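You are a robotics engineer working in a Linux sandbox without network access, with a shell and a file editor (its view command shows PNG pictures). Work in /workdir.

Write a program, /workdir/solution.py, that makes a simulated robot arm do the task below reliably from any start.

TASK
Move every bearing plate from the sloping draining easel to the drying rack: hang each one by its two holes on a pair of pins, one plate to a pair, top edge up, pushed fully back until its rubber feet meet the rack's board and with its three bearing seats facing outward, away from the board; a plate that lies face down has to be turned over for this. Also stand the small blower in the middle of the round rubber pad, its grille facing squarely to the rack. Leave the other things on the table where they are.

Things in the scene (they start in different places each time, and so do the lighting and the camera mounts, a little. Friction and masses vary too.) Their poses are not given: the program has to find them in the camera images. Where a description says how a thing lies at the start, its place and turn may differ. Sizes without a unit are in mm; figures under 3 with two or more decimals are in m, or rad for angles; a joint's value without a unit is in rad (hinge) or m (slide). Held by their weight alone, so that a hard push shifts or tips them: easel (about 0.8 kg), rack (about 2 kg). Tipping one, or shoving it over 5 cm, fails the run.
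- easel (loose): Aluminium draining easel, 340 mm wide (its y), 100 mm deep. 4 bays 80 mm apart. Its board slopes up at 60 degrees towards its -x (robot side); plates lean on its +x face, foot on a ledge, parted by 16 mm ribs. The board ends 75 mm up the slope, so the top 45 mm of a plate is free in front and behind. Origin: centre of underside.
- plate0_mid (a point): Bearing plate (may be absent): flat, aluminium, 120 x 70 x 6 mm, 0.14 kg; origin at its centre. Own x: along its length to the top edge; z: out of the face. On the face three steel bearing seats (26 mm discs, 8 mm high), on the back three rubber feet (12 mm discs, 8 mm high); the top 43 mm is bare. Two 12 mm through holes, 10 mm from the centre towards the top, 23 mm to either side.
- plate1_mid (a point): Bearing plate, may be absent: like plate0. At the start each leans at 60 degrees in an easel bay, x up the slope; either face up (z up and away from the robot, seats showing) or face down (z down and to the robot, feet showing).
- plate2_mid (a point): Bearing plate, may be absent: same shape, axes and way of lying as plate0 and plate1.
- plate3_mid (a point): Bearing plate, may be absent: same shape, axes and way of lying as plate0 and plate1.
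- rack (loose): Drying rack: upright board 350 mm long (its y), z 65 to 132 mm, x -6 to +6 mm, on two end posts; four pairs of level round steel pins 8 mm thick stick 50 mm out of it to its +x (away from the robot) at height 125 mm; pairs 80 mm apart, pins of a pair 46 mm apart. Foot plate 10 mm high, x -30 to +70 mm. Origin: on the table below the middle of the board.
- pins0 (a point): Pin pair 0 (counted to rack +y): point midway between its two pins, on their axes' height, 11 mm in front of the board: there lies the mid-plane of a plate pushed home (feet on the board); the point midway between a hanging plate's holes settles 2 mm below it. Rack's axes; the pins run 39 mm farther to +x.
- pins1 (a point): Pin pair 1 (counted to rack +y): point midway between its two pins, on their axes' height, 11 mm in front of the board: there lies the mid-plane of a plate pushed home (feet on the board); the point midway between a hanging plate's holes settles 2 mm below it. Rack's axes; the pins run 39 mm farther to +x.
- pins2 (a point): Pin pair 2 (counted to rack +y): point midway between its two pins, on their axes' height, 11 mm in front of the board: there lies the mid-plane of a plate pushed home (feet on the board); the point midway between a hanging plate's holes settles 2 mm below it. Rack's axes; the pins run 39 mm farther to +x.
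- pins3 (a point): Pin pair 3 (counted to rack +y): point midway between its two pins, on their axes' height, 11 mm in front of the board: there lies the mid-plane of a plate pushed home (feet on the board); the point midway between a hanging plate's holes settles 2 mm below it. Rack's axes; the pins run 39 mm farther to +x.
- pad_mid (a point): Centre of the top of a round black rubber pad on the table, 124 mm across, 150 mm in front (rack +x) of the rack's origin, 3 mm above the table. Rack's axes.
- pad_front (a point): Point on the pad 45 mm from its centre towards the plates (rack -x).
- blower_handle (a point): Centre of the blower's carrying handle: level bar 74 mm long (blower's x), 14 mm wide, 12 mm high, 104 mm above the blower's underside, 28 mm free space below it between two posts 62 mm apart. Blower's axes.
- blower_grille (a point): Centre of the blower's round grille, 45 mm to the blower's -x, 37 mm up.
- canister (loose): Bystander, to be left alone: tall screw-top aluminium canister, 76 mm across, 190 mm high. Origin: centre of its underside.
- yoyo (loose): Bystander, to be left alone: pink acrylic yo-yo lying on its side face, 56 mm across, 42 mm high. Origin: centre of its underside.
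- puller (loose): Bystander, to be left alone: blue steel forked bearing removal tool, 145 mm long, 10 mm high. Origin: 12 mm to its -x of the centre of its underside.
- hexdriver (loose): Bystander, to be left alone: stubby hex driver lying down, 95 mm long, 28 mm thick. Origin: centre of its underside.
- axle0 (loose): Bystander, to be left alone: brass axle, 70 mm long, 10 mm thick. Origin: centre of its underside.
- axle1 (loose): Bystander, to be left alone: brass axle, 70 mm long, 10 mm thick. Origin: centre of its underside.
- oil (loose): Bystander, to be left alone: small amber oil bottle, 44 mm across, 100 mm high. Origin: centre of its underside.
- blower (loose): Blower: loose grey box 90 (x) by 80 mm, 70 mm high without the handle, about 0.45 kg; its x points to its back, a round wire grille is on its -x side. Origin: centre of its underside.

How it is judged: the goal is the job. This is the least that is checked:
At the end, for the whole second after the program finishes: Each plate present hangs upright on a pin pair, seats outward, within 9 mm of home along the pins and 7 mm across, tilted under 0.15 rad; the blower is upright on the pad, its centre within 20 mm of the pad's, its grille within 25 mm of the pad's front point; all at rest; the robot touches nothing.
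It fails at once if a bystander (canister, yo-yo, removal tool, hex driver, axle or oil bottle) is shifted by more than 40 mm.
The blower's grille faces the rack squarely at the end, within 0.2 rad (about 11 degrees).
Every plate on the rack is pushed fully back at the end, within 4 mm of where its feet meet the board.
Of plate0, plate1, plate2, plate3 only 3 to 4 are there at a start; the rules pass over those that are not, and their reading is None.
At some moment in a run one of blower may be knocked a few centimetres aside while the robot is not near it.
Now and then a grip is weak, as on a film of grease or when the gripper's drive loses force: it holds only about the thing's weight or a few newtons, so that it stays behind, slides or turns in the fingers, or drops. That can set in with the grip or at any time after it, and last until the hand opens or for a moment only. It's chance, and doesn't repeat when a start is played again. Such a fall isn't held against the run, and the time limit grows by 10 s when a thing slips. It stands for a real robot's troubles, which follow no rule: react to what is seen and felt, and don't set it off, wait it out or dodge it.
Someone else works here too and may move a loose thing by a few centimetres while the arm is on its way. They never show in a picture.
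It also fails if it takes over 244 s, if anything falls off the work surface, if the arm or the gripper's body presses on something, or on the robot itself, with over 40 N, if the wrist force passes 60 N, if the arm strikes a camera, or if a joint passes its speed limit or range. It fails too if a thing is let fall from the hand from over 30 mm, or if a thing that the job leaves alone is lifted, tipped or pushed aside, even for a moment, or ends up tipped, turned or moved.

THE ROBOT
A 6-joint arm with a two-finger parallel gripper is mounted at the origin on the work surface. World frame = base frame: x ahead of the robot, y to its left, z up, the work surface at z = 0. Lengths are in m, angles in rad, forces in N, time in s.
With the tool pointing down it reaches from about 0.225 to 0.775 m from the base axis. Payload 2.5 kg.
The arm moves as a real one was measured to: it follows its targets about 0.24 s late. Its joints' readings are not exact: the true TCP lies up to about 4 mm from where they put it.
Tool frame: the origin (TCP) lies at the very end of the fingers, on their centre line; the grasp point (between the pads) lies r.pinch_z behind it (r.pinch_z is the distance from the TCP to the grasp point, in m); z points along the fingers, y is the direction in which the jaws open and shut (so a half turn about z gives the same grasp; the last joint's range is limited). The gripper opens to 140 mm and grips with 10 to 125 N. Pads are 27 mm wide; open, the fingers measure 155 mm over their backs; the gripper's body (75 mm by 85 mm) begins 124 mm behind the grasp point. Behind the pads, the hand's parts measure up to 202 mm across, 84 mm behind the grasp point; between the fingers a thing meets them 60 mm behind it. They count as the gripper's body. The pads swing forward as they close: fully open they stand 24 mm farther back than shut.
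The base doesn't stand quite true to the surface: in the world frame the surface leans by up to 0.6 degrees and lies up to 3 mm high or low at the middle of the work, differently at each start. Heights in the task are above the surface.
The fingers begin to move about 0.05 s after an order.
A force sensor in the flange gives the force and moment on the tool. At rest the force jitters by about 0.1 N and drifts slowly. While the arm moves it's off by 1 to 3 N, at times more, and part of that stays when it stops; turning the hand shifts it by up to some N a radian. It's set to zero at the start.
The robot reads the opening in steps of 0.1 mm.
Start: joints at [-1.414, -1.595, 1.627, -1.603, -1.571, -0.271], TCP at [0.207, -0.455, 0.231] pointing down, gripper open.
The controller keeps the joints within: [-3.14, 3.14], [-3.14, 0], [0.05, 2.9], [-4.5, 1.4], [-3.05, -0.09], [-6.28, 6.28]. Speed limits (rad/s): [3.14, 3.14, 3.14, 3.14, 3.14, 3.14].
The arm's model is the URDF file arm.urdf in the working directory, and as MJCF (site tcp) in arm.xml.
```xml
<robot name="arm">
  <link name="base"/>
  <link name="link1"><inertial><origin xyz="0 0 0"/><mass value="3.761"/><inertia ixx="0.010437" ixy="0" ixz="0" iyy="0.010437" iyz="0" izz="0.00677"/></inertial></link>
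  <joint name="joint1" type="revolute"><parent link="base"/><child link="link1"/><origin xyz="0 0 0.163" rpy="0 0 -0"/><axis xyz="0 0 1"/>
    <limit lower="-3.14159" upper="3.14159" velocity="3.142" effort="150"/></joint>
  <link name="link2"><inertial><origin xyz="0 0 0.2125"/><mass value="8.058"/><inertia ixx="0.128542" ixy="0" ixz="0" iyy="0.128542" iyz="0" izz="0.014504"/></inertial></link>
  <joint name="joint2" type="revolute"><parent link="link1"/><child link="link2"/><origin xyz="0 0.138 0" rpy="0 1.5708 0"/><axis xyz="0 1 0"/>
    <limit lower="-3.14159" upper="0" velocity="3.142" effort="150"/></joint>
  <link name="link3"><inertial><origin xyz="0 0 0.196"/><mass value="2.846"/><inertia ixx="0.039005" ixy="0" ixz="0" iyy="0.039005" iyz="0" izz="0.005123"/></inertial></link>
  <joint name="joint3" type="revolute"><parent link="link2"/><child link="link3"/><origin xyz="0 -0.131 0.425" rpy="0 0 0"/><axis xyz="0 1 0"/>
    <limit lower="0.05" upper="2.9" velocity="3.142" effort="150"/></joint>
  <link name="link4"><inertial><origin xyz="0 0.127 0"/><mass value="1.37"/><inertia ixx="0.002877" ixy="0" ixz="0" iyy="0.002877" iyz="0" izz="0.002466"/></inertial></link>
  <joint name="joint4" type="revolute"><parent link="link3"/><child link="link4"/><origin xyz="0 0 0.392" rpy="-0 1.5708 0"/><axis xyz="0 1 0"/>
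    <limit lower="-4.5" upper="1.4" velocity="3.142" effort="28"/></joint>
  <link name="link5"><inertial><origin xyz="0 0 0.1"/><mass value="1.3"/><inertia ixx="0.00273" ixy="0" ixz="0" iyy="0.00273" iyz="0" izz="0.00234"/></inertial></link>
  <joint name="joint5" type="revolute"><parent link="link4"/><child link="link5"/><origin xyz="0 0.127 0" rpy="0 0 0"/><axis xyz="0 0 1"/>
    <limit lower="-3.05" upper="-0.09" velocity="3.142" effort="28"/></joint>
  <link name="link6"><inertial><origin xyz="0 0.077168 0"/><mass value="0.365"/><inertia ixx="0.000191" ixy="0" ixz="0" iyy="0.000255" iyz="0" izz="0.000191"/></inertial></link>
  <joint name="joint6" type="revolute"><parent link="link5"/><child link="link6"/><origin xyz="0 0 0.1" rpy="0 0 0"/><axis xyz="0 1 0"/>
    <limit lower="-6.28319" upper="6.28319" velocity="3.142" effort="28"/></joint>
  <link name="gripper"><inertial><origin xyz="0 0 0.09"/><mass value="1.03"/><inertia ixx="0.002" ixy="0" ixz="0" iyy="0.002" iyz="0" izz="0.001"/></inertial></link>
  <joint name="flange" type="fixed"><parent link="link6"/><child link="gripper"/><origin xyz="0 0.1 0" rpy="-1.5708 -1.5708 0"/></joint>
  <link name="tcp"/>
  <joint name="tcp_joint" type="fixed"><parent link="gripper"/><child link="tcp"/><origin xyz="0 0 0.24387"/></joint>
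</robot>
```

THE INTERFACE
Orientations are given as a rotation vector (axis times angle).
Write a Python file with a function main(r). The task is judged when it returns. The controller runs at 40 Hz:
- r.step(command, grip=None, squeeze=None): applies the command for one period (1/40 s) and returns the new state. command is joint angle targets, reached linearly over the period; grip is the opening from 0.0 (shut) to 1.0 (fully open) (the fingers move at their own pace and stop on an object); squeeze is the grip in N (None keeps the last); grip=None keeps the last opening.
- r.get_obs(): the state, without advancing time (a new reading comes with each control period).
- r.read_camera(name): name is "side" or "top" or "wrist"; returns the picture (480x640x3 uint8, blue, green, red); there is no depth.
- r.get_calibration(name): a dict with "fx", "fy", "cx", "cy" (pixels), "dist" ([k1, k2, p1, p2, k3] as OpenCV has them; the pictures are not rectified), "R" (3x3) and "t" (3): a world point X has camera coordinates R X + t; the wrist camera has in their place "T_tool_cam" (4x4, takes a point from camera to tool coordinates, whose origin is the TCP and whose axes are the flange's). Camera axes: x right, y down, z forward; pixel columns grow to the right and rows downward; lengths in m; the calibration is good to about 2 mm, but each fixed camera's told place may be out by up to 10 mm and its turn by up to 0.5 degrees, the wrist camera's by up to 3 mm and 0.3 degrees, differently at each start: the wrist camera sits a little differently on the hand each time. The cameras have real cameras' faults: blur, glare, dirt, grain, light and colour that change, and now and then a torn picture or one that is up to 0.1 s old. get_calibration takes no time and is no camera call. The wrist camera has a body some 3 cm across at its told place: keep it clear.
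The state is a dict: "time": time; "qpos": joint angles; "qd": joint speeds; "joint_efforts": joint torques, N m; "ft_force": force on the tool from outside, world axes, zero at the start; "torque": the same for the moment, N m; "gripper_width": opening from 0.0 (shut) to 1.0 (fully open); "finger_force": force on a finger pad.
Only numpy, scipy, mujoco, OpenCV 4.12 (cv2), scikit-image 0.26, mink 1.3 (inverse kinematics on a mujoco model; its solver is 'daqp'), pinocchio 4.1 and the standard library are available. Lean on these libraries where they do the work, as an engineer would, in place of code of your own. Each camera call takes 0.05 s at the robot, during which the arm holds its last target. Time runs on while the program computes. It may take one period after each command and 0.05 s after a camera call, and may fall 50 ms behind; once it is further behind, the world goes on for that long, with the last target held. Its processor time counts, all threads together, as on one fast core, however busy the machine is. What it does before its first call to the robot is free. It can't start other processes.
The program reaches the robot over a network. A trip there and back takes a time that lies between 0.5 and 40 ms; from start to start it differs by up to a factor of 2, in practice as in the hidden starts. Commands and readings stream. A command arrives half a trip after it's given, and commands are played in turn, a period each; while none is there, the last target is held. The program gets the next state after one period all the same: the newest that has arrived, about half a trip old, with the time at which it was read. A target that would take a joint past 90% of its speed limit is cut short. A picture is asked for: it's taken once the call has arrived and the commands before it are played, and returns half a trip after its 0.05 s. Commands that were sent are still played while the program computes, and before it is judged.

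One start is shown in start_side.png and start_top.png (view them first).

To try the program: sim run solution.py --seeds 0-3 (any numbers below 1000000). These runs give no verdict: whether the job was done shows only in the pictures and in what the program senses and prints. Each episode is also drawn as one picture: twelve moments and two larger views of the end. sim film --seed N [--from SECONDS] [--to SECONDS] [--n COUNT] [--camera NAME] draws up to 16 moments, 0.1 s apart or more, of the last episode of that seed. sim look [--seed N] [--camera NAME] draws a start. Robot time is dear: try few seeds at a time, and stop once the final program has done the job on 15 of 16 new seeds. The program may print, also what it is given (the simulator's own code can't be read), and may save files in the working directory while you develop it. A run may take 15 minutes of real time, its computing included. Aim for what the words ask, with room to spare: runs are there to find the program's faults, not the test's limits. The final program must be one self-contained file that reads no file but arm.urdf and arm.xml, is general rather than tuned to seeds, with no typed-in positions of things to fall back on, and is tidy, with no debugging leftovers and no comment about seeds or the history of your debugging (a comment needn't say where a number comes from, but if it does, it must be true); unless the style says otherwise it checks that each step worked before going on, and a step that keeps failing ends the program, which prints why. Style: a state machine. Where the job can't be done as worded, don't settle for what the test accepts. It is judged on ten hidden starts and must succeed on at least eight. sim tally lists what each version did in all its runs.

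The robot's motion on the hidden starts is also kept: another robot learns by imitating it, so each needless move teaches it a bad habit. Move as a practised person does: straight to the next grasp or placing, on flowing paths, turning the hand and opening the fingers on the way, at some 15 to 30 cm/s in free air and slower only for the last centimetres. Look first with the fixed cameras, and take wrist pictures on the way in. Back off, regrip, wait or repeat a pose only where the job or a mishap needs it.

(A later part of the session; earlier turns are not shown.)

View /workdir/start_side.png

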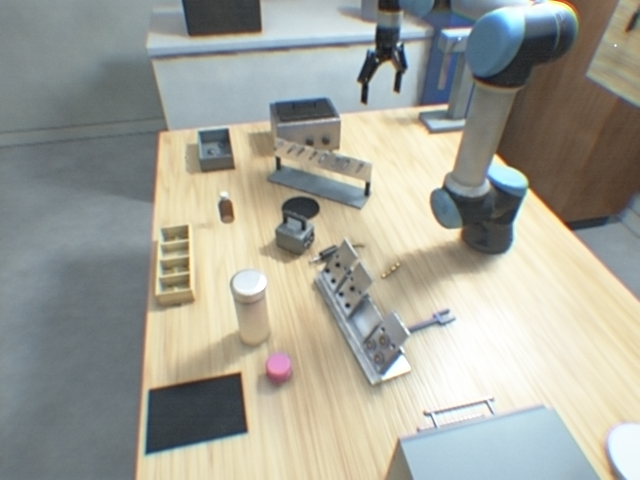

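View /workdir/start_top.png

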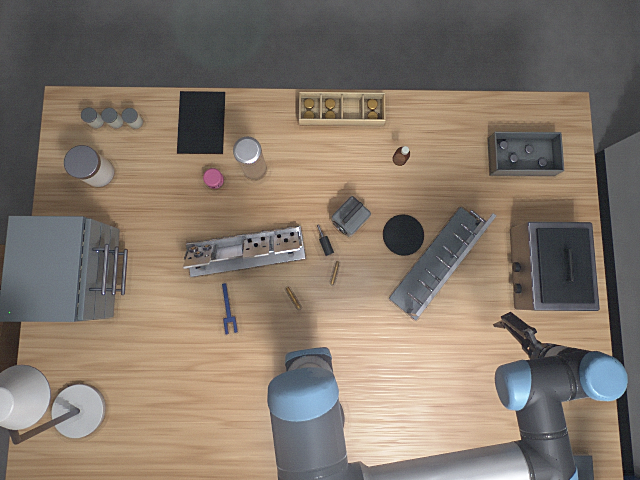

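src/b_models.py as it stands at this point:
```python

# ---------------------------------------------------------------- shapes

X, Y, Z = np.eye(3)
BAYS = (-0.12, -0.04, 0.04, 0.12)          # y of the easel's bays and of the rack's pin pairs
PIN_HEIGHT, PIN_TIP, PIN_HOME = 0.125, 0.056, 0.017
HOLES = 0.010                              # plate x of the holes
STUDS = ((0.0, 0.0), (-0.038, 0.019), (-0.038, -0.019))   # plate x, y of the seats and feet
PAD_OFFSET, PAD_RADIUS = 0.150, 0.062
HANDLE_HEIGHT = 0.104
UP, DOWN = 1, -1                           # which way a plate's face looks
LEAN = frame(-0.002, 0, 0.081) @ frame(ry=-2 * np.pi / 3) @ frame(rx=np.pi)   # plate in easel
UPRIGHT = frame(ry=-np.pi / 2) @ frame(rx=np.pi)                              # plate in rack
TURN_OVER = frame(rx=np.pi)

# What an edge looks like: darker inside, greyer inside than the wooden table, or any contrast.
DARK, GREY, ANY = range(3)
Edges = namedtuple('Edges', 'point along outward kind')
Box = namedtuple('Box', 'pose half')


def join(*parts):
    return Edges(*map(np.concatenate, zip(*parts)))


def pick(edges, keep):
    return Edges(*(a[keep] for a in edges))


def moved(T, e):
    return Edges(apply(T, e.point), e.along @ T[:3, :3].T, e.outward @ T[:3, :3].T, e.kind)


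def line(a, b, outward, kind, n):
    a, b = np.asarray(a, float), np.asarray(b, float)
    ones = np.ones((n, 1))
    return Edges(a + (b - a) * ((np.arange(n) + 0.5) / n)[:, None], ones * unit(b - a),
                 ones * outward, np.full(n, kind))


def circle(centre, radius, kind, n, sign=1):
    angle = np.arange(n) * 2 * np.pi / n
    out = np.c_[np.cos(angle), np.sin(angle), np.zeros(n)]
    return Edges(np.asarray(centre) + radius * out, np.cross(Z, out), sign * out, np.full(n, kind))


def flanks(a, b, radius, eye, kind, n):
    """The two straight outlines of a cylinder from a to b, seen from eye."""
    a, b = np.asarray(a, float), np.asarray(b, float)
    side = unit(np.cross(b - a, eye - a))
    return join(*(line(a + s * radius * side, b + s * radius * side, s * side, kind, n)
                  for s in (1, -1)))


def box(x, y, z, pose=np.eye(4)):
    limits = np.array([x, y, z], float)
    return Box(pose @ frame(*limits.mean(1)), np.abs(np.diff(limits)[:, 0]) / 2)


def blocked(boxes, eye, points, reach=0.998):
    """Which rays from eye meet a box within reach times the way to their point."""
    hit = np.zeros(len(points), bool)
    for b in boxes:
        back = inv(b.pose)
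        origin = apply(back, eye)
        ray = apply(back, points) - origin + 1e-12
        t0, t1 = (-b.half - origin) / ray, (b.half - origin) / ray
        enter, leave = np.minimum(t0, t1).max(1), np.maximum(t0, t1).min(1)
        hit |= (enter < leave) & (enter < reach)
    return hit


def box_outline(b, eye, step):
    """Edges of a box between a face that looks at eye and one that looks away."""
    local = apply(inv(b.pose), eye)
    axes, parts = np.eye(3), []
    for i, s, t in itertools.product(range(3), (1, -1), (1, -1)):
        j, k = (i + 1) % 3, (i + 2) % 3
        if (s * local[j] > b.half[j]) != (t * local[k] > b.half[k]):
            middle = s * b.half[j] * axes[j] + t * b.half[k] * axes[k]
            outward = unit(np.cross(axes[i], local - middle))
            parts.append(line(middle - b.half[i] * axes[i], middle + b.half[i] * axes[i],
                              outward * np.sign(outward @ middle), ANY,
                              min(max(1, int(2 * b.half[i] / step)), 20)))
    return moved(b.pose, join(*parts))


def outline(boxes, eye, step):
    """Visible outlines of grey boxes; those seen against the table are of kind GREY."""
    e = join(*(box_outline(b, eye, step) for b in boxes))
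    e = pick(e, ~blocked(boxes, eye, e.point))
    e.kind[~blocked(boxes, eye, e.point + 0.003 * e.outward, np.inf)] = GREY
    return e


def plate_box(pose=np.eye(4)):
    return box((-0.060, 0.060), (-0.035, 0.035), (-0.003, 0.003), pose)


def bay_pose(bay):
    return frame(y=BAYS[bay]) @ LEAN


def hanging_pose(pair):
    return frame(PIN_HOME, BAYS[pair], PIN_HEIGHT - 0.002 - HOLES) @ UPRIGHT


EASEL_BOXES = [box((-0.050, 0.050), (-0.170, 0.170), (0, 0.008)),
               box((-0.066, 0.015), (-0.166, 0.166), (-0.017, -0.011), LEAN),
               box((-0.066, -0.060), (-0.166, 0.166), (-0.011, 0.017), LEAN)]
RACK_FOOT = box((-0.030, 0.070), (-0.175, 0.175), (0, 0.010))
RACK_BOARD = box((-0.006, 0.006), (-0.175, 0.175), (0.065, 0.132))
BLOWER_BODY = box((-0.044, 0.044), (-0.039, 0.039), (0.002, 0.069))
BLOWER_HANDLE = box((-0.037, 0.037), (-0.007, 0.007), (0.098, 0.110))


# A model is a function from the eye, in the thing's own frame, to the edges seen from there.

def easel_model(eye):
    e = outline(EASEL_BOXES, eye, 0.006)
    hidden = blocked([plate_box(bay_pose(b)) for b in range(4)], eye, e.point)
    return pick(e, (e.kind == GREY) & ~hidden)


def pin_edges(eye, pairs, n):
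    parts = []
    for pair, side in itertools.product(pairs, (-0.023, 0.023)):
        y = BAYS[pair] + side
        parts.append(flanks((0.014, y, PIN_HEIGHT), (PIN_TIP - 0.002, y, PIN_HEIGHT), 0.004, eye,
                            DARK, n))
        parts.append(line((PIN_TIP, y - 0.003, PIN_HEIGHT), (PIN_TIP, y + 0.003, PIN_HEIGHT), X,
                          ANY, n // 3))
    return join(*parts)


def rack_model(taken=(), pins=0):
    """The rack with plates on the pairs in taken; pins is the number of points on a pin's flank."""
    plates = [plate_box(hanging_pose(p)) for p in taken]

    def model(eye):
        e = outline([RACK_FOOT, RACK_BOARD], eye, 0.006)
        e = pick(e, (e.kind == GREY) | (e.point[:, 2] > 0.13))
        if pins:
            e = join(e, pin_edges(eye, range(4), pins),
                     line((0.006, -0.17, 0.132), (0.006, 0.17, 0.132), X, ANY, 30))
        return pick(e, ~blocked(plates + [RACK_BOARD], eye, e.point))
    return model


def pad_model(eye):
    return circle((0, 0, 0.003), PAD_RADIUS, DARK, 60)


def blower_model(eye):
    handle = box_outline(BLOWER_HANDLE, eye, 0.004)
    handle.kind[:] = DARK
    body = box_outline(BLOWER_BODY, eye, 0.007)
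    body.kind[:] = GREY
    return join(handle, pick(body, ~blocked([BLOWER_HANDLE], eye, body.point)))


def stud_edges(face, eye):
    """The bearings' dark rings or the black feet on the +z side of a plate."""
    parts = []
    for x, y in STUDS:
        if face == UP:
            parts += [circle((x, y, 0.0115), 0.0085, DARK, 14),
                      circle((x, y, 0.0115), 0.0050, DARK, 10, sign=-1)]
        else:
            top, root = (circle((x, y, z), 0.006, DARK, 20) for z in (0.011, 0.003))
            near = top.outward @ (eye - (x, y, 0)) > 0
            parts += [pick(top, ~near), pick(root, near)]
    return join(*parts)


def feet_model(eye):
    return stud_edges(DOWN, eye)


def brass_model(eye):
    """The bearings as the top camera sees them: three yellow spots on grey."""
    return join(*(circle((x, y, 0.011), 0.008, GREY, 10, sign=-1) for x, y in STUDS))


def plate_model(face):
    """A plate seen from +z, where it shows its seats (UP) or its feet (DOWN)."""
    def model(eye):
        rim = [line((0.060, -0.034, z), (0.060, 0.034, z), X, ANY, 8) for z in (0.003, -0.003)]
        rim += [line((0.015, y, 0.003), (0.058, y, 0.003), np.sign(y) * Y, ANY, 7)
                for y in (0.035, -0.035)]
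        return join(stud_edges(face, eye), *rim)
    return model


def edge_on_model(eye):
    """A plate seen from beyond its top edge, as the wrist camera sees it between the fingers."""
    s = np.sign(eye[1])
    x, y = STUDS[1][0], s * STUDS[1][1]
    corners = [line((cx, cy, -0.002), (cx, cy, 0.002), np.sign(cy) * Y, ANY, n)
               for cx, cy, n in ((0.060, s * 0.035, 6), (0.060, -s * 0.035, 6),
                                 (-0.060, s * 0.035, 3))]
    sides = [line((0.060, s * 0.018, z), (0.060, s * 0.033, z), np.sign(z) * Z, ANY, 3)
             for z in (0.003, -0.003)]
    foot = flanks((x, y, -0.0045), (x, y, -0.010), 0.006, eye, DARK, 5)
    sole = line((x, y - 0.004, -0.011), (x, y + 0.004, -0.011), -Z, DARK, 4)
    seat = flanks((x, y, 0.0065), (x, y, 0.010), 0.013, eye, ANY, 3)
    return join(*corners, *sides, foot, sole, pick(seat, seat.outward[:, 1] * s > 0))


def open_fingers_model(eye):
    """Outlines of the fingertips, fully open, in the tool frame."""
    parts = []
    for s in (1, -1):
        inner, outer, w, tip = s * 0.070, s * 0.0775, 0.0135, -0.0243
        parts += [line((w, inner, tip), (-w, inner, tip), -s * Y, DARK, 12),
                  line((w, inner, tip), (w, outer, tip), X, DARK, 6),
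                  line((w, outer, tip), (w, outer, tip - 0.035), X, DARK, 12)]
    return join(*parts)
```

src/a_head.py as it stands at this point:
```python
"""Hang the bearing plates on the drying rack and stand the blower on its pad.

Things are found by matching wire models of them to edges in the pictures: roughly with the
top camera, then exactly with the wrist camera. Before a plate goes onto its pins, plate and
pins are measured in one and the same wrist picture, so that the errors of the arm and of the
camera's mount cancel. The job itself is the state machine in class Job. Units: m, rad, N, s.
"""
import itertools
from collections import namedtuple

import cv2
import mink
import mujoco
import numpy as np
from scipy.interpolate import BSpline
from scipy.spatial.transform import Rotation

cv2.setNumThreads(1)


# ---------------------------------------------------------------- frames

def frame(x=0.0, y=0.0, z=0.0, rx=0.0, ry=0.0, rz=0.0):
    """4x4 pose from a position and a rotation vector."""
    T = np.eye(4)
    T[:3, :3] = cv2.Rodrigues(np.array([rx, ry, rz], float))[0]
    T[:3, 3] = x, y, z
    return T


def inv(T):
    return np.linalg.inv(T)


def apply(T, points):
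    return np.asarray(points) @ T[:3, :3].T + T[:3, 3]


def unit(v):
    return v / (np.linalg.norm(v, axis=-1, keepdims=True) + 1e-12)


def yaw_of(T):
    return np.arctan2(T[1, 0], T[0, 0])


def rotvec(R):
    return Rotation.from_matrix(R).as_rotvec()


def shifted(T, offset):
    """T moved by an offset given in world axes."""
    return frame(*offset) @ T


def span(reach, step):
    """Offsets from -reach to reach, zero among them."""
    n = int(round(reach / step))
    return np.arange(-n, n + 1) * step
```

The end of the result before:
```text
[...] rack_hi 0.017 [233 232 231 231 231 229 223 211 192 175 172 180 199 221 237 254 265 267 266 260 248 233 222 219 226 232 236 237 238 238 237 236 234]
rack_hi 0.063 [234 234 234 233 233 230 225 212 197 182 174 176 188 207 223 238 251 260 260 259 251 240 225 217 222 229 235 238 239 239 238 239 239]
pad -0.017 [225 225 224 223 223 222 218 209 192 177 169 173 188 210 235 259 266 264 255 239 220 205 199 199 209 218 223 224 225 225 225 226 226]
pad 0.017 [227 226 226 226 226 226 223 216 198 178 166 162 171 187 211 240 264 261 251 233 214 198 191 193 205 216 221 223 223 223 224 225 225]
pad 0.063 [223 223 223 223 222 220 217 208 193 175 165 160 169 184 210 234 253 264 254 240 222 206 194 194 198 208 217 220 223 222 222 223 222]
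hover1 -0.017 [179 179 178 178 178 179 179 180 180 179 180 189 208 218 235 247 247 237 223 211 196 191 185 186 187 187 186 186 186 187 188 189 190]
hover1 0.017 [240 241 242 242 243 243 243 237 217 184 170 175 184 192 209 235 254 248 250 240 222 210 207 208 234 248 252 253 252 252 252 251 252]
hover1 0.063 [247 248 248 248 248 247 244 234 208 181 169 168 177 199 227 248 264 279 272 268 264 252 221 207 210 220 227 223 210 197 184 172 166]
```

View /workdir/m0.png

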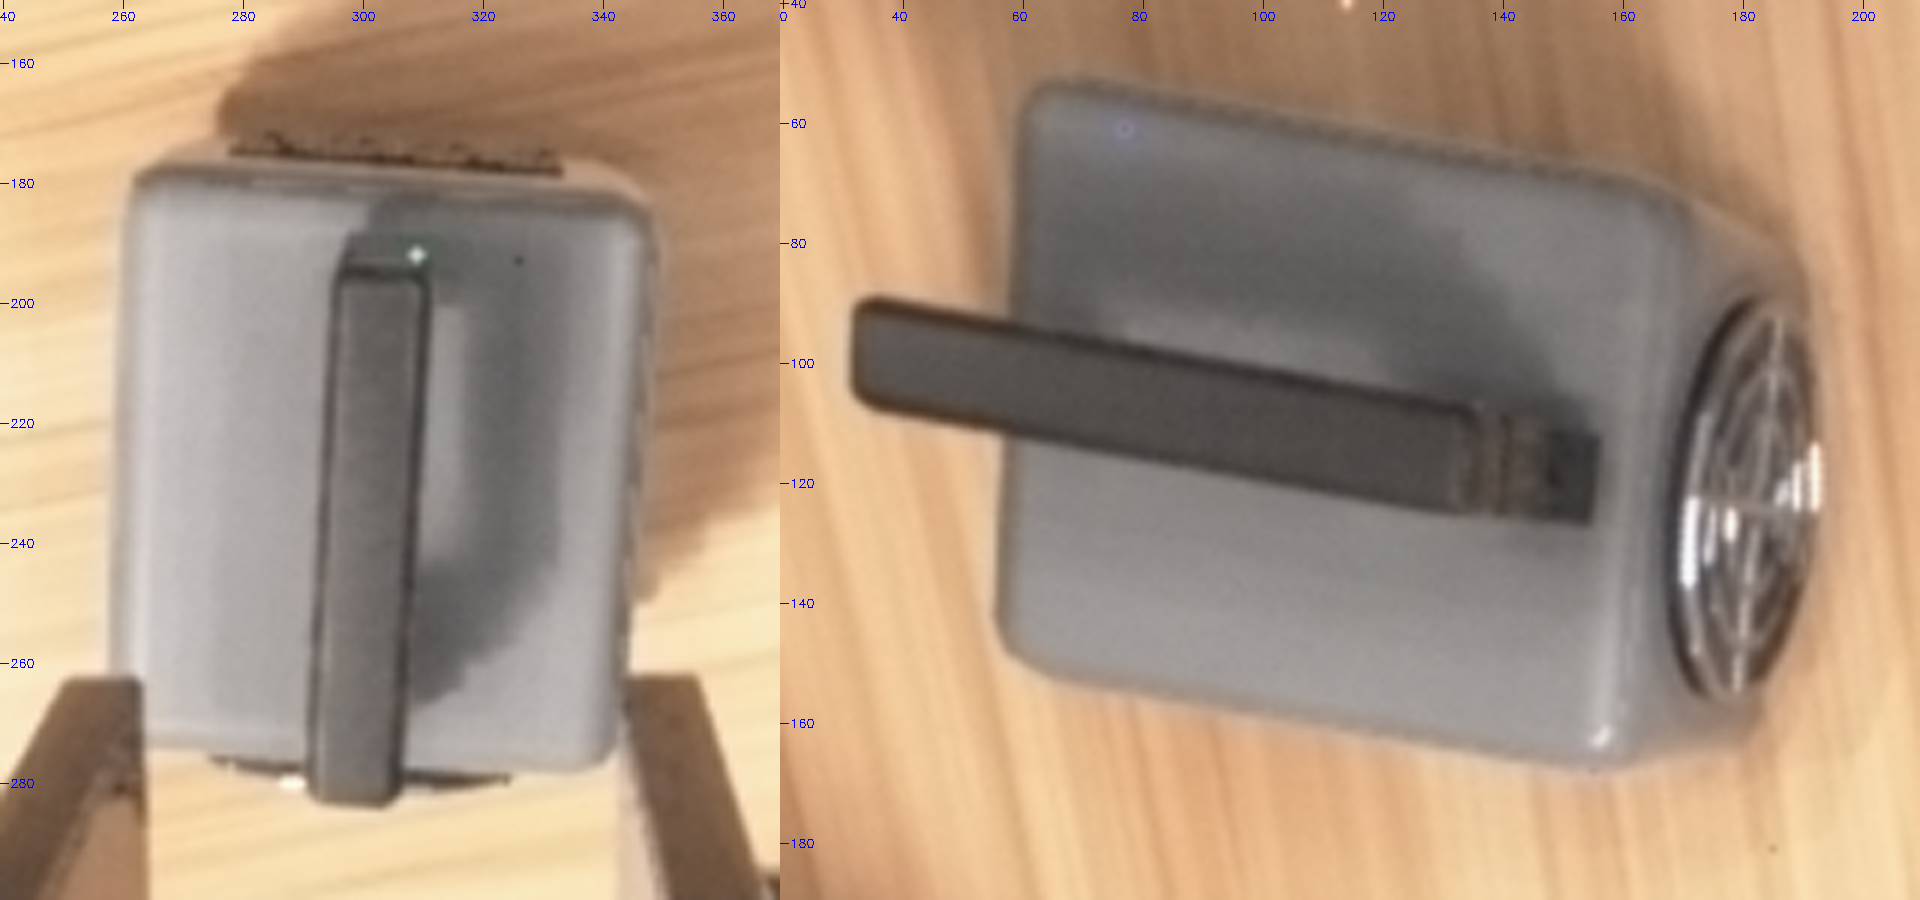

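```bash
cd /workdir; python - <<'E'
s=open('src/b_models.py').read()
a=s.index("def pin_edges"); b=s.index("def pad_model")
s=s[:a]+'''def rack_model(taken=(), close=False):
    """The rack with plates on the pairs in taken; from close by, with its pins as well."""
    solids = [plate_box(hanging_pose(p)) for p in taken] + [RACK_BOARD]

    def model(eye):
        e = outline([RACK_FOOT, RACK_BOARD], eye, 0.006)
        parts = [pick(e, (e.kind == GREY) | (e.point[:, 2] > 0.13))]
        if close:
            parts += [line((x, -0.17, 0.132), (x, 0.17, 0.132), x * X, ANY, 30) for x in (0.006, -0.006)]
            parts.append(line((0.070, -0.17, 0.010), (0.070, 0.17, 0.010), X, GREY, 20))
            for y in PINS:
                parts += [line((0.020, y + s, PIN_HEIGHT), (0.054, y + s, PIN_HEIGHT), Y, ANY, 4)
                          for s in (-0.0035, 0.0035)]
        e = join(*parts)
        return pick(e, ~blocked(solids, eye, e.point))
    return model


'''+s[b:]
s=s.replace("PIN_HEIGHT, PIN_TIP","PINS = [y + side for y in BAYS for side in (-0.023, 0.023)]\nPIN_HEIGHT, PIN_TIP",1)
s=s.replace('''def stud_edges''','''def grille_model(eye):
    return moved(frame(-0.046, 0, 0.037, ry=-np.pi / 2), circle((0, 0, 0), 0.031, DARK, 40))


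def stud_edges''')
open('src/b_models.py','w').write(s)
s=open('src/c_vision.py').read()
s+='''
def read_bays(picture, easel):
    """Which bays hold a plate, and which way it faces, from a top picture: {bay: UP or DOWN}."""
    faces = {}
    for bay in range(4):
        feet, brass = (picture.search(m, [easel @ bay_pose(bay)], (0.004, 0.006), 0.002, 0.8,
                                      (easel[:3, 0], easel[:3, 1])).score
                       for m in (feet_model, brass_model))
        if feet > 0.45 or brass > 0.25:
            faces[bay] = DOWN if feet - brass > 0.28 else UP
    return faces


def find_plate(picture, poses, reach, sigma):
    """A plate near one of the poses in a wrist picture: its fit, and the side it shows."""
    fits = {}
    for face in (UP, DOWN):
        model = plate_model(face)
        fits[face] = picture.refine(model, picture.search(model, poses, reach, 0.0016, 1.2).pose, sigma)
    face = max(fits, key=lambda f: fits[f].score)
    return fits[face], face


def centre_on_pins(picture, rack, height_sigma):
    """Correct the rack's pose across its pins and in height; also return how clear they were.

    The pins are mirrors, so they are taken as the bands 8 mm wide in which brightness varies.
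    """
    step = 0.00025
    across, along = span(0.016, step), np.arange(0.024, 0.053, 0.001)
    s = np.abs(span(0.008, step))
    band = np.clip((0.0049 - s) / 0.0008, -1, 1)
    eye = apply(inv(rack), picture.pose[:3, 3])
    dy, dz = np.meshgrid(span(0.005, 0.0001), span(0.006, 0.0002))
    total, count = np.zeros_like(dy), 0
    for y in PINS:
        strip = np.stack(np.meshgrid(along, y + across, [PIN_HEIGHT], indexing='ij'), -1)[:, :, 0]
        pixels = picture.project(apply(rack, strip))
        rows = picture.shows(pixels[:, 36]) & picture.shows(pixels[:, -37])
        if rows.sum() < 10:
            continue
        profile = cv2.remap(picture.light, pixels[rows], None, cv2.INTER_CUBIC).mean(0)
        slope = np.abs(np.gradient(np.log(profile), step))
        busy = cv2.morphologyEx(slope[None] ** 2 / (slope[None] ** 2 + 25 ** 2), cv2.MORPH_CLOSE,
                                np.ones((1, 9)))[0]
        match = np.convolve(busy, band, 'same') / band.clip(0).sum()
        total += np.interp(dy + dz * (y - eye[1]) / (eye[2] - PIN_HEIGHT), across, match)
        count += 1
    if count == 0:
        return Fit(rack, 0.0)
    weight = total / 0.04 - 0.5 * (dz / height_sigma) ** 2
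    weight = np.exp(weight - weight.max())
    shift = frame(0, np.average(dy, weights=weight), np.average(dz, weights=weight))
    return Fit(rack @ shift, float(np.average(total, weights=weight) / count))

'''
open('src/c_vision.py','w').write(s)
E
cat > src/d_arm.py <<'E'

# ---------------------------------------------------------------- arm

TICK = 0.025
FULL_OPENING = 0.140
LEAD = 0.13                                # targets run this far ahead, against the servos' lag
FAST, TURN_RATE = 0.28, 1.3
TOOL_DOWN = frame(rx=np.pi)


class Arm:
    """Smooth Cartesian moves, the gripper, the force sensor and the cameras."""

    def __init__(self, robot):
        self.kinematics = mink.Configuration(mujoco.MjModel.from_xml_path('arm.xml'))
        self.task = mink.FrameTask('tcp', 'site', position_cost=1.0, orientation_cost=0.3)
        self.limits = [mink.ConfigurationLimit(self.kinematics.model)]
        self.robot = robot
        self.state = robot.get_obs()
        self.history = [self.state]
        self.calibration = {name: robot.get_calibration(name) for name in ('top', 'wrist')}
        self.mount = np.array(self.calibration['wrist']['T_tool_cam'])
        self.opening, self.squeeze = FULL_OPENING, 60.0
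        self.target = np.array(self.state['qpos'])
        self.place = self.coordinates(self.pose(), 0.0)

    def forward(self, q):
        self.kinematics.update(q)
        return self.kinematics.get_transform_frame_to_world('tcp', 'site').as_matrix()

    def pose(self):
        return self.forward(self.state['qpos'])

    def solve(self, pose):
        self.kinematics.update(self.target)
        self.task.set_target(mink.SE3.from_matrix(pose))
        for _ in range(2):
            v = mink.solve_ik(self.kinematics, [self.task], 1.0, 'daqp', 1e-6, limits=self.limits)
            self.kinematics.integrate_inplace(v, 1.0)
        return self.kinematics.q

    @staticmethod
    def coordinates(pose, near_yaw):
        """A tool pose as position, tilt from straight down, and yaw within the wrist's range."""
        axis = np.cross(-Z, pose[:3, 2])
        tilt = unit(axis) * np.arctan2(np.linalg.norm(axis), -pose[2, 2])
        yaw = yaw_of(frame(0, 0, 0, *-tilt) @ pose)
        yaw += 2 * np.pi * np.round((near_yaw - yaw) / (2 * np.pi))
        twist = yaw - np.arctan2(pose[1, 3], pose[0, 3])
        if abs(twist) > 5.3:
            yaw -= 2 * np.pi * np.sign(twist)
        return np.r_[pose[:3, 3], tilt[:2], yaw]

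    def tick(self):
        self.state = self.robot.step(self.target, grip=self.opening / FULL_OPENING,
                                     squeeze=self.squeeze)
        self.history = self.history[-30:] + [self.state]

    def move(self, *legs, blend=0.45, stop_if=None):
        """Follow legs of (pose, speed) with rounded corners; False if stop_if cut that short."""
        n = int(blend / TICK)
        path = [self.place] * n
        for pose, speed in legs:
            start = path[-1]
            change = self.coordinates(pose, start[5]) - start
            duration = max(np.linalg.norm(change[:3]) / speed, np.linalg.norm(change[3:]) / TURN_RATE)
            count = max(1, round(duration / TICK))
            path += [start + change * (i + 1) / count for i in range(count)]
        path += [path[-1]] * n
        window = np.hanning(n + 2)[1:-1]
        path = np.transpose([np.convolve(c, window / window.sum(), 'valid') for c in np.transpose(path)])
        for p in (path + LEAD * np.gradient(path, TICK, axis=0))[1:]:
            self.place = p
            self.target = self.solve(frame(*p[:5]) @ frame(rz=p[5]) @ TOOL_DOWN)
            self.tick()
            if stop_if is not None and stop_if():
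                self.halt()
                return False
        return True

    def halt(self):
        """Stop where the arm is when moving slowly, or brake to where its target has got to."""
        if self.speed() < 0.1:
            self.target = np.array(self.state['qpos'])
            self.place = self.coordinates(self.pose(), self.place[5])
        self.tick()

    def speed(self):
        old, new = self.history[-min(3, len(self.history))], self.state
        gone = self.forward(new['qpos']) - self.forward(old['qpos'])
        return (np.linalg.norm(gone[:3, 3]) + 0.2 * np.linalg.norm(gone[:3, :3])) / (2 * TICK)

    def settle(self, speed=0.004):
        for _ in range(40):
            if self.speed() < speed:
                return
            self.tick()

    def width(self):
        return self.state['gripper_width'] * FULL_OPENING

    def fingers(self, opening):
        self.opening = opening
        self.tick()

    def await_fingers(self):
        """Wait until the fingers have reached their opening or press on something."""
        for _ in range(60):
            widths = [s['gripper_width'] * FULL_OPENING for s in self.history[-3:]]
            pressing = self.opening < widths[-1] and self.state['finger_force'] > 0.5
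            if abs(widths[-1] - self.opening) < 0.001 or (pressing and np.ptp(widths) < 0.0002):
                return
            self.tick()

    def jolt(self, key='ft_force'):
        """Recent change in a reading of the force sensor, whose offset wanders in motion."""
        values = np.array([s[key] for s in self.history])
        return values[-1] - np.median(values[-16:-4], axis=0)

    def side_force(self):
        """Recent change in the force across the fingertips, from the less noisy moment."""
        return np.cross(self.jolt('torque'), self.pose()[:3, 2]) / 0.26

    def top_picture(self):
        c = self.calibration['top']
        pose = np.eye(4)
        pose[:3, :3], pose[:3, 3] = c['R'], c['t']
        picture = Picture(self.robot.read_camera('top'), c, inv(pose))
        tcp = self.pose()[:3, 3]
        links = self.kinematics.data.xpos
        chain = np.array([*links[:3], links[3] + links[2] - links[1], *links[3:], tcp])
        pixels = picture.project(chain).astype(int).tolist()
        widths = 0.13 * c['fx'] / (picture.pose[2, 3] - chain[:, 2])
        for i in range(1, len(chain)):
            cv2.line(picture.free, pixels[i - 1], pixels[i], 0, int(widths[i]))
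        return picture

    def wrist_picture(self):
        """A picture from the hand at rest, with the nearly shut fingers masked out."""
        self.settle()
        image = self.robot.read_camera('wrist')
        self.state = self.robot.get_obs()
        picture = Picture(image, self.calibration['wrist'], self.pose() @ self.mount)
        half = self.width() / 2
        for x, y, z in ((0.017, half + 0.014, 0), (0.0, half + 0.030, 0), (-0.011, 0.2, 0)):
            corners = picture.project(apply(self.pose(), [(x, -y, z), (x, y, z)]))
            (left, right), row = np.sort(corners[:, 0]).clip(0).astype(int), int(corners[:, 1].mean())
            picture.free[row:, left:right] = 0
        return picture

    def hand_view(self, picture):
        """The same wrist picture with the tool frame for its world, and nothing masked."""
        view = copy.copy(picture)
        view.pose, view.free = self.mount, np.ones_like(picture.free)
        return view

    def calibrate_mount(self):
        """Correct the wrist camera's place by where it sees the fully open fingertips."""
        view = Picture(self.robot.read_camera('wrist'), self.calibration['wrist'], self.mount)
        rough = view.search(open_fingers_model, [frame(z=z) for z in span(0.003, 0.003)],
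                            0.006, 0.001, 1.2)
        fit = view.refine(open_fingers_model, rough.pose, (0.003,) * 3 + (0.002, 0.002, 0.003),
                          prior=np.eye(4))
        if fit.score > 0.5:
            self.mount = inv(fit.pose) @ self.mount
        return fit.score > 0.5

E
cat > src/e_job.py <<'E'

# ---------------------------------------------------------------- the job

NARROW = 0.036                             # opening for a plate's top or the blower's handle
GRIP_X = 0.029                             # plate x of the fingertips
HELD = frame(z=GRIP_X) @ np.array([[0, 1, 0, 0], [0, 0, -1, 0], [-1, 0, 0, 0], [0, 0, 0, 1.0]])
ON_HANDLE = frame(z=0.086) @ frame(rz=np.pi) @ TOOL_DOWN     # tool in blower, camera at the grille
TRAVEL_Z = 0.215                           # fingertips' height over plates, rack and blower
CARRY_Z = 0.240                            # the same with a plate hanging from them
PIN_SEARCH = ((0, 0), (0, 0.0022), (0, -0.0022), (0.0022, 0), (-0.0022, 0), (0, 0.004), (0, -0.004))


class GiveUp(Exception):
    pass


def at_height(pose, z):
    return shifted(pose, (0, 0, z - pose[2, 3]))


def level(pose):
    """The same place and heading, without tilt."""
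    return frame(*pose[:3, 3], rz=yaw_of(pose))


def distance(a, b):
    return np.linalg.norm((a - b)[:2, 3])


class Thing:
    """A thing's pose: as the top camera saw it, corrected by what the wrist camera saw."""

    def __init__(self, pose):
        self.seen, self.pose, self.correction = pose, pose, np.eye(4)

    def from_top(self, pose):
        self.seen, self.pose = pose, pose @ self.correction

    def from_wrist(self, pose):
        self.pose = pose
        if distance(pose, self.seen) < 0.025:
            self.correction = inv(self.seen) @ pose


class Job:
    """The state machine: each state is a method that returns the next state."""

    def __init__(self, robot):
        self.arm = Arm(robot)
        self.lookout = self.arm.pose()     # from here the arm hides nothing from the top camera
        self.failures = Counter()
        self.easel = self.rack = self.pad = self.blower = None
        self.faces = {}                    # bay -> UP or DOWN, for the plates on the easel
        self.hung = []                     # pin pairs that carry a plate
        self.total = 0                     # plates to hang
        self.bay = self.pair = None
        self.grasp = self.held = None      # tool pose for the grasp; plate in the tool frame
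        self.rack_height_sigma = 0.004
        self.misses = 0

    def run(self):
        state = self.survey
        while state is not None:
            state = state()

    def failed(self, why, then, limit=4):
        self.failures[why] += 1
        if self.failures[why] > limit:
            raise GiveUp(why)
        print(f"{self.arm.state['time']:.1f} s: {why}; trying again")
        return then

    def bumped(self):
        return np.linalg.norm(self.arm.jolt()) > 12

    def empty(self):
        return self.arm.width() < 0.002

    def rise(self, z=TRAVEL_Z):
        """A first leg that takes the fingers straight up, clear of everything."""
        pose = self.arm.pose()
        return at_height(pose, max(z, pose[2, 3])), 0.2

    # ---- looking from above

    def survey(self):
        if not self.arm.calibrate_mount():
            return self.failed('fingertips not seen by the wrist camera', self.survey)
        picture = self.arm.top_picture()
        fits = find_fixtures(picture)
        if min(f.score for f in fits) < 0.5:
            return self.failed('pad, rack or easel not found', self.survey)
        self.pad, self.rack, self.easel = (Thing(f.pose) for f in fits)
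        self.faces = read_bays(picture, self.easel.seen)
        self.total = len(self.faces)
        if self.total < 3:
            return self.failed('fewer than three plates seen', self.survey)
        return self.choose

    def track(self, picture, thing, model):
        fit = relocate(picture, model, thing.seen)
        if fit.score > 0.5:
            thing.from_top(fit.pose)
        return fit.score > 0.5

    def resurvey(self):
        """After a mishap: get out of the top camera's way and take stock."""
        self.arm.opening = NARROW
        self.arm.move(self.rise(), (self.lookout, FAST))
        picture = self.arm.top_picture()
        if not (self.track(picture, self.easel, easel_model)
                and self.track(picture, self.rack, rack_model(self.hung))):
            return self.failed('easel or rack lost from view', self.resurvey)
        self.faces = read_bays(picture, self.easel.seen)
        return self.choose

    def choose(self):
        if self.faces:
            self.bay = min(self.faces, key=lambda b: distance(self.easel.pose @ bay_pose(b), self.rack.pose))
            free = [p for p in range(4) if p not in self.hung]
            self.pair = free[max(0, len(free) - (self.total - len(self.hung)))]
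            return self.look_at_plate
        if len(self.hung) < self.total:
            return self.find_fallen
        return self.find_blower

    # ---- from the easel to the rack

    def look_at_plate(self):
        expected = self.easel.pose @ bay_pose(self.bay)
        camera_side = self.faces[self.bay]
        self.arm.opening = NARROW
        above = level(self.easel.pose) @ frame(0, BAYS[self.bay] - 0.02 * camera_side, TRAVEL_Z)
        self.arm.move(self.rise(), (above @ frame(rz=camera_side * np.pi / 2) @ TOOL_DOWN, FAST))
        picture = self.arm.wrist_picture()
        start = self.easel.pose @ frame(y=BAYS[self.bay])
        sigma = (0.01, 0.01, 0, 0, 0, 0.03)

        def search(poses, reach):
            fit, face = find_plate(picture, [p @ LEAN for p in poses], reach, LEAN, sigma)
            return fit, face
        fit, face = search([start], 0.022)
        if fit.score < 0.55:
            fit, face = search(turns(start, 0.24, 0.08), 0.06)
        if fit.score < 0.5:
            return self.failed('plate not seen in its bay', self.resurvey)
        self.easel.from_wrist(fit.pose @ inv(bay_pose(self.bay)))
        self.faces[self.bay] = face
        if distance(fit.pose, expected) > 0.03 or face != camera_side:
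            return self.failed('plate not as expected', self.look_at_plate, 8)
        # The fingers close a little in front of the plate, so as not to press on the easel.
        self.grasp = fit.pose @ frame(z=0.0015) @ (np.eye(4) if face == UP else TURN_OVER) @ inv(HELD)
        return self.grasp_plate

    def grasp_plate(self):
        arm = self.arm
        if not arm.move((self.grasp @ frame(z=-0.048), 0.2), (self.grasp, 0.09), stop_if=self.bumped):
            arm.move((arm.pose() @ frame(z=-0.04), 0.1))
            return self.failed('bumped on the way to the plate', self.look_at_plate)
        arm.fingers(0.0)
        self.track(arm.top_picture(), self.rack, rack_model(self.hung))
        arm.await_fingers()
        if not 0.002 < arm.width() < 0.009:
            arm.fingers(NARROW)
            arm.await_fingers()
            arm.move((self.grasp @ frame(z=-0.05), 0.12))
            return self.failed('plate missed', self.look_at_plate)
        self.held, self.misses = HELD, 0
        return self.carry_plate

    def tool_for(self, x, y=0.0, z=0.0):
        """Tool pose that puts the held plate's holes on the pins' axes, x from the rack's origin."""
        plate = frame(x, BAYS[self.pair] + y, PIN_HEIGHT - HOLES + z) @ UPRIGHT
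        return self.rack.pose @ plate @ inv(self.held)

    def hover(self):
        return self.tool_for(0.100, z=0.035)

    def carry_plate(self):
        easel = self.easel.pose
        out = shifted(self.grasp, 0.03 * Z - 0.006 * easel[:3, 0])
        up = at_height(shifted(self.grasp, 0.012 * easel[:3, 0]), CARRY_Z)
        up[:3, :3] = (frame(rz=yaw_of(self.grasp)) @ TOOL_DOWN)[:3, :3]
        over = at_height(self.tool_for(0.150), CARRY_Z - 0.01)
        if not self.arm.move((out, 0.1), (up, 0.22), (over, FAST), (self.hover(), 0.2),
                             stop_if=self.empty):
            return self.failed('plate slipped from the fingers', self.resurvey)
        del self.faces[self.bay]
        return self.align

    def measure_rack(self, picture, reach, turn):
        model = rack_model(self.hung, close=True)
        rough = picture.search(model, turns(self.rack.pose, turn, 0.02), reach, 0.0015, 1.2)
        fit = picture.refine(model, rough.pose, (0.01, 0.01, self.rack_height_sigma, 0.005, 0.005, 0.03))
        return fit, centre_on_pins(picture, fit.pose, self.rack_height_sigma)

    def align(self):
        """Measure the pins and the plate in the fingers in one picture."""
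        picture = self.arm.wrist_picture()
        rack, pins = self.measure_rack(picture, 0.018, 0.02)
        if rack.score < 0.45 or pins.score < 0.35:
            rack, pins = self.measure_rack(picture, 0.06, 0.2)
        if rack.score < 0.4 or pins.score < 0.3:
            return self.failed('pins not seen', self.align)
        self.rack.from_wrist(pins.pose)
        self.rack_height_sigma = 0.0012
        pad = picture.refine(pad_model, picture.search(
            pad_model, [pins.pose @ frame(PAD_OFFSET)], 0.06, 0.004, 1.2).pose, ON_TABLE)
        if pad.score > 0.7:
            self.pad.from_wrist(pad.pose)
        held = measure_held(self.arm.hand_view(picture), self.held)
        if held.score < 0.45:
            return self.failed('plate not seen between the fingers', self.align)
        self.held = held.pose
        return self.thread

    def thread(self):
        """Slide the plate onto the pins and back until its feet meet the board."""
        arm = self.arm
        y, z = PIN_SEARCH[self.misses]
        outward = self.rack.pose[:3, 0]
        tips = PIN_TIP + 0.003
        arm.move((self.tool_for(tips + 0.014, y, z), 0.12), (self.tool_for(tips + 0.005, y, z), 0.06),
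                 (self.tool_for(tips - 0.004, y, z), 0.02), (self.tool_for(PIN_HOME + 0.005, y, z), 0.08),
                 (self.tool_for(PIN_HOME - 0.004, y, z - 0.001), 0.015), blend=0.3,
                 stop_if=lambda: self.empty() or arm.side_force() @ outward > 2.0)
        if self.empty():
            return self.failed('plate slipped from the fingers', self.resurvey)
        reached = apply(inv(self.rack.pose) @ arm.pose() @ self.held, HOLES * X)[0]
        if reached < PIN_HOME + 0.004:
            return self.release
        self.misses += 1
        if self.misses == len(PIN_SEARCH):
            raise GiveUp('the plate does not go onto its pins')
        arm.move((self.tool_for(tips + 0.015, y, z), 0.06), (self.tool_for(0.085, z=0.015), 0.1), blend=0.3)
        return self.failed('plate caught on the pins', self.align, 20)

    def release(self):
        arm = self.arm
        arm.fingers(NARROW)
        self.hung.append(self.pair)
        picture = arm.top_picture()
        self.track(picture, self.easel, easel_model)
        arm.await_fingers()
        arm.wrist_picture()
        return self.choose

    def find_fallen(self):
        raise GiveUp('a plate has fallen')

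    # ---- the blower

    def find_blower(self):
        fit = find_blower(self.arm.top_picture())
        if fit.score < 0.55:
            self.arm.move(self.rise(), (self.lookout, FAST))
            return self.failed('blower not found', self.find_blower)
        away = fit.pose[:3, 0] @ fit.pose[:3, 3] > 0
        self.blower = shifted(fit.pose @ frame(rz=0 if away else np.pi),
                              (self.rack.pose - self.rack.seen)[:3, 3])
        return self.look_at_blower

    def look_at_blower(self):
        self.arm.opening = NARROW
        view = self.blower @ frame(z=0.195) @ frame(ry=-0.35) @ frame(rz=np.pi) @ TOOL_DOWN
        self.arm.move(self.rise(), (view, FAST))
        picture = self.arm.wrist_picture()
        sigma = (0.01, 0.01, 0.002, 0, 0, 0.1)
        for reach, turn in ((0.018, 0.06), (0.07, 0.6)):
            rough = picture.search(blower_model, turns(self.blower, turn, 0.06), reach, 0.003, 2.0)
            fit = picture.refine(blower_model, rough.pose, sigma)
            if fit.score > 0.55:
                break
        else:
            return self.failed('blower not seen from the hand', self.find_blower)
        self.blower = fit.pose
        self.grasp = fit.pose @ ON_HANDLE
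        return self.grasp_blower

    def grasp_blower(self):
        arm = self.arm
        if not arm.move((self.grasp @ frame(z=-0.045), 0.2), (self.grasp, 0.09), stop_if=self.bumped):
            return self.failed('bumped on the way to the blower', self.look_at_blower)
        arm.squeeze = 90.0
        arm.fingers(0.0)
        arm.await_fingers()
        if not 0.008 < arm.width() < 0.018:
            arm.fingers(NARROW)
            arm.await_fingers()
            return self.failed('handle missed', self.look_at_blower)
        return self.place_blower

    def place_blower(self):
        arm = self.arm
        goal = frame(*self.pad.pose[:3, 3], rz=yaw_of(self.rack.pose)) @ frame(z=0.003) @ ON_HANDLE
        arm.move((shifted(self.grasp, 0.065 * Z), 0.18), (shifted(goal, 0.06 * Z), 0.25),
                 (shifted(goal, 0.008 * Z), 0.15), (shifted(goal, -0.008 * Z), 0.025),
                 stop_if=lambda: self.empty() or (arm.pose()[2, 3] < goal[2, 3] + 0.008 and
                                                  distance(arm.pose(), goal) < 0.01 and arm.jolt()[2] > 4))
        if self.empty():
            arm.fingers(NARROW)
            return self.failed('blower slipped from the fingers', self.resurvey)
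        arm.fingers(NARROW)
        arm.await_fingers()
        arm.move((shifted(goal, 0.09 * Z), 0.2))
        arm.wrist_picture()
        return None


def main(r):
    job = Job(r)
    try:
        job.run()
    except GiveUp as why:
        print(f'Stopped: {why}.')
E
python - <<'E'
s=open('src/a_head.py').read()
s=s.replace("import itertools\nfrom collections import namedtuple","import copy\nimport itertools\nfrom collections import Counter, namedtuple").replace("from scipy.interpolate import BSpline\n","")
open('src/a_head.py','w').write(s)
s=open('src/c_vision.py').read()
s=s.replace('''def find_plate(picture, poses, reach, sigma):
    """A plate near one of the poses in a wrist picture: its fit, and the side it shows."""
    fits = {}
    for face in (UP, DOWN):
        model = plate_model(face)
        fits[face] = picture.refine(model, picture.search(model, poses, reach, 0.0016, 1.2).pose, sigma)
    face = max(fits, key=lambda f: fits[f].score)
    return fits[face], face
''','''def find_plate(picture, poses, reach, lean, sigma):
    """A plate that lies at lean from near one of the poses: its fit, and the side it shows."""
    fits = {}
    for face in (UP, DOWN):
        def model(eye):
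            return moved(lean, plate_model(face)(apply(inv(lean), eye)))
        fits[face] = picture.refine(model, picture.search(model, poses, reach, 0.0016, 1.2).pose, sigma)
    face = max(fits, key=lambda f: fits[f].score)
    return Fit(fits[face].pose @ lean, fits[face].score), face


def measure_held(view, expected):
    """Pose of the plate between the fingers, in the tool frame."""
    rough = view.search(edge_on_model, turns(expected, 0.02, 0.01), 0.005, 0.0005, 0.8, (X, Z))
    return view.refine(edge_on_model, rough.pose, (0.003, 0.005, 0.001, 0, 0.005, 0.01), (1.5, 1.5),
                       prior=expected)
''')
open('src/c_vision.py','w').write(s)
s=open('src/e_job.py').read()
a=s.index("\n        def search(poses, reach)"); b=s.index("        if fit.score < 0.5:\n            return self.failed('plate not seen in its bay'")
s=s[:a]+'''        fit, face = find_plate(picture, [start], 0.022, LEAN, sigma)
        if fit.score < 0.55:
            fit, face = find_plate(picture, turns(start, 0.24, 0.08), 0.06, LEAN, sigma)
'''+s[b:]
open('src/e_job.py','w').write(s)
E
cat > devtail.py <<'E'

# ======== development wrapper
import pickle, time as _t, traceback, sys
np.set_printoptions(precision=2,suppress=True,linewidth=170)
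PROBE=False
def _xy(T): return np.r_[T[:3,3]*1e3,np.degrees(yaw_of(T))].round(1)
class _R:
    def __init__(s,r): s.r=r; s.log=[]; s.shots=[]; s.state=''; s.job=None
    def __getattr__(s,n): return getattr(s.r,n)
    def step(s,q,**k):
        o=s.r.step(q,**k); s.log.append((np.array(q),k,o,s.state)); return o
    def read_camera(s,n):
        im=s.r.read_camera(n); j=s.job
        snap={k:(v.pose.copy() if isinstance(v,Thing) else copy.deepcopy(v)) for k,v in vars(j).items() if k not in('arm',)}
        s.shots.append(dict(cam=n,im=im,obs=s.r.get_obs(),state=s.state,mount=j.arm.mount.copy(),**snap)); return im
def _spy(name,fmt):
    f=globals()[name]
    def g(*a,**k):
        v=f(*a,**k); print('     ',name,fmt(v,*a)); return v
    globals()[name]=g
_spy('find_plate',lambda v,p,ps,*a:f'{v[0].score:.2f} face {v[1]} d={_xy(inv(ps[len(ps)//2])@v[0].pose@inv(a[1]))}')
_spy('measure_held',lambda v,*a:f'{v.score:.2f} {_xy(inv(HELD)@v.pose)}')
_spy('centre_on_pins',lambda v,p,r,*a:f'{v.score:.2f} shift {_xy(inv(r)@v.pose)[1:3]} rack {_xy(v.pose)} tilt {np.degrees(v.pose[2,:2])}')
def _probe(job):
    arm=job.arm; res=[]
    arm.move((job.tool_for(.03,*PIN_SEARCH[job.misses]),.05),blend=.3); 
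    def touch(c,d,ax):
        arm.move((job.tool_for(.03,*c),.02),blend=.2)
        for _ in range(17): arm.tick()
        F0=np.mean([s['ft_force'] for s in arm.history[-8:]],0); dirn=job.rack.pose[:3,ax]*np.sign(d[ax-1])
        arm.move((job.tool_for(.03,*(np.array(c)+d)),.004),blend=.1,stop_if=lambda:-(arm.state['ft_force']-F0)@dirn>2.0)
        return (apply(inv(job.rack.pose)@arm.pose()@job.held,HOLES*X)-(0,BAYS[job.pair],PIN_HEIGHT))[ax]
    c=list(PIN_SEARCH[job.misses])
    zs=[touch(c,np.array([0,s*.005]),2) for s in (1,-1)]; c[1]=np.mean(zs)
    ys=[touch(c,np.array([s*.005,0]),1) for s in (1,-1)]; c[0]=np.mean(ys)
    print('      TRUTH centre y,z',np.array(c)*1e3,'range',np.ptp(ys)*1e3,np.ptp(zs)*1e3)
    job.arm.robot.truth.append((arm.state['time'],job.rack.pose.copy(),job.held.copy(),job.pair,c))
    arm.move((job.tool_for(.022,*c),.03),(job.tool_for(.0165,*c),.015),blend=.3)
def main(r):
    R=_R(r); R.truth=[]; job=Job(R); R.job=job; state=job.survey
    try:
        while state is not None:
            R.state=state.__name__; a=job.arm
            print(f"{a.state['time']:.1f} {R.state} w={a.width()*1e3:.1f} f={a.state['finger_force']:.0f}", (f"x={apply(inv(job.rack.pose)@a.pose()@job.held,HOLES*X)[0]*1e3:.1f}" if R.state=='release' else job.faces if R.state=='choose' else ''))
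            if PROBE and R.state=='release': _probe(job)
            state=state()
    except GiveUp as why: print('GIVEUP',why)
    except Exception: print(traceback.format_exc())
    finally:
        for n in ('top','side'): R.state='end'; R.read_camera(n)
        key='%d'%(abs(r.get_calibration('top')['t']).sum()*1e7%1e6)
        print('key',key)
        pickle.dump(dict(cal={n:r.get_calibration(n) for n in ('top','side','wrist')},shots=R.shots,log=R.log,truth=R.truth),open(f'd/run_{key}.pkl','wb'))
E
cat > build.sh <<'E'
cat src/[a-e]_*.py > solution.py; cat solution.py devtail.py > devsol.py; sed 's/^PROBE=False/PROBE=True/' devsol.py > devprobe.py
E
sh build.sh; sim run devprobe.py --seeds 1
```

```text
seed 1: ran (100.84 s, 0.58 s of it while the program computed)
  peaks (forces smoothed over 0.04 s; joint_speed as a share of its limit): {'wrist_N': 24.2, 'joint_speed': 0.66}; upsets: ['blower knocked at 34.6 s']
  printed:
    0.0 survey w=140.0 f=0 
    0.0 choose w=140.0 f=0 {0: -1, 1: 1, 2: -1, 3: 1}
    0.0 look_at_plate w=140.0 f=0 
          find_plate 0.65 face -1 d=[  1.  -18.7  -0.    0.6]
    3.5 grasp_plate w=36.0 f=0 
    7.1 carry_plate w=3.6 f=60 
    11.5 align w=3.6 f=60 
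          centre_on_pins 0.82 shift [0.5 1.2] rack [ 526.4 -183.1   -2.9   52.8] tilt [-0.12  0.13]
          measure_held 0.79 [-1.6  1.5  0.5 -0. ]
    11.7 thread w=3.6 f=60 
    13.4 s: plate caught on the pins; trying again
    13.4 align w=3.6 f=60 
          centre_on_pins 0.88 shift [0. 0.] rack [ 525.6 -184.1   -3.5   53. ] tilt [-0.07  0.19]
          measure_held 0.78 [-4.8  1.   0.5 -0. ]
    13.7 thread w=3.6 f=60 
    15.4 release w=3.6 f=60 x=17.6
          TRUTH centre y,z [-0.49  0.68] range 4.581912359256118 4.272986959886705
    22.9 choose w=35.9 f=0 {1: 1, 2: -1, 3: 1}
    22.9 look_at_plate w=35.9 f=0 
          find_plate 0.66 face 1 d=[ 1.3  5.7 -0.  -0.5]
    25.9 grasp_plate w=36.0 f=0 
    29.6 carry_plate w=3.6 f=60 
    35.6 align w=3.6 f=60 
          centre_on_pins 0.81 shift [0.6 1.1] rack [ 525.3 -184.1   -1.7   52.3] tilt [-0.43  0.43]
          measure_held 0.77 [-4.2  0.7  0.3  0.1]
    35.8 thread w=3.6 f=60 
    37.8 release w=3.6 f=60 x=17.2
          TRUTH centre y,z [ 0.3  -0.77] range 4.6213915055389325 4.253486402117784
    45.4 choose w=35.9 f=0 {2: -1, 3: 1}
    45.4 look_at_plate w=35.9 f=0 
          find_plate 0.71 face -1 d=[ 0.1 -4.2 -0.   0.3]
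    48.5 grasp_plate w=36.0 f=0 
    52.1 carry_plate w=3.6 f=60 
    56.6 align w=3.6 f=60 
          centre_on_pins 0.75 shift [0.2 0.7] rack [ 524.5 -184.6   -2.5   52.4] tilt [-0.53  0.6 ]
          measure_held 0.67 [-3.3  1.6  0.2 -0.3]
    56.8 thread w=3.6 f=60 
    58.7 release w=3.6 f=60 x=16.9
          TRUTH centre y,z [-0.21  0.18] range 4.604659313313338 4.062195343638095
    66.3 choose w=35.9 f=0 {3: 1}
    66.3 look_at_plate w=35.9 f=0 
          find_plate 0.68 face 1 d=[-0.4  1.1 -0.  -0.6]
    69.3 grasp_plate w=36.0 f=0 
    73.0 carry_plate w=3.7 f=60 
    79.0 align w=3.7 f=60 
          centre_on_pins 0.76 shift [0.7 0.2] rack [ 525.3 -185.7   -0.6   52.6] tilt [-0.89  0.24]
          measure_held 0.65 [-2.8  1.5 -0.2  0.2]
    79.2 thread w=3.7 f=60 
    81.2 release w=3.7 f=60 x=16.7
          TRUTH centre y,z [ 0.09 -1.06] range 4.618069122607246 4.299905182113179
    88.8 choose w=35.9 f=0 {}
    88.8 find_blower w=35.9 f=0 
    88.8 look_at_blower w=35.9 f=0 
    92.2 s: blower not seen from the hand; trying again
    92.2 find_blower w=36.0 f=0 
    92.2 look_at_blower w=36.0 f=0 
    94.1 grasp_blower w=36.0 f=0 
    95.7 place_blower w=10.6 f=90 
    key 640839
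seed 1 drawn, picture: /workdir/pics/film_29_1.png
1 run
```

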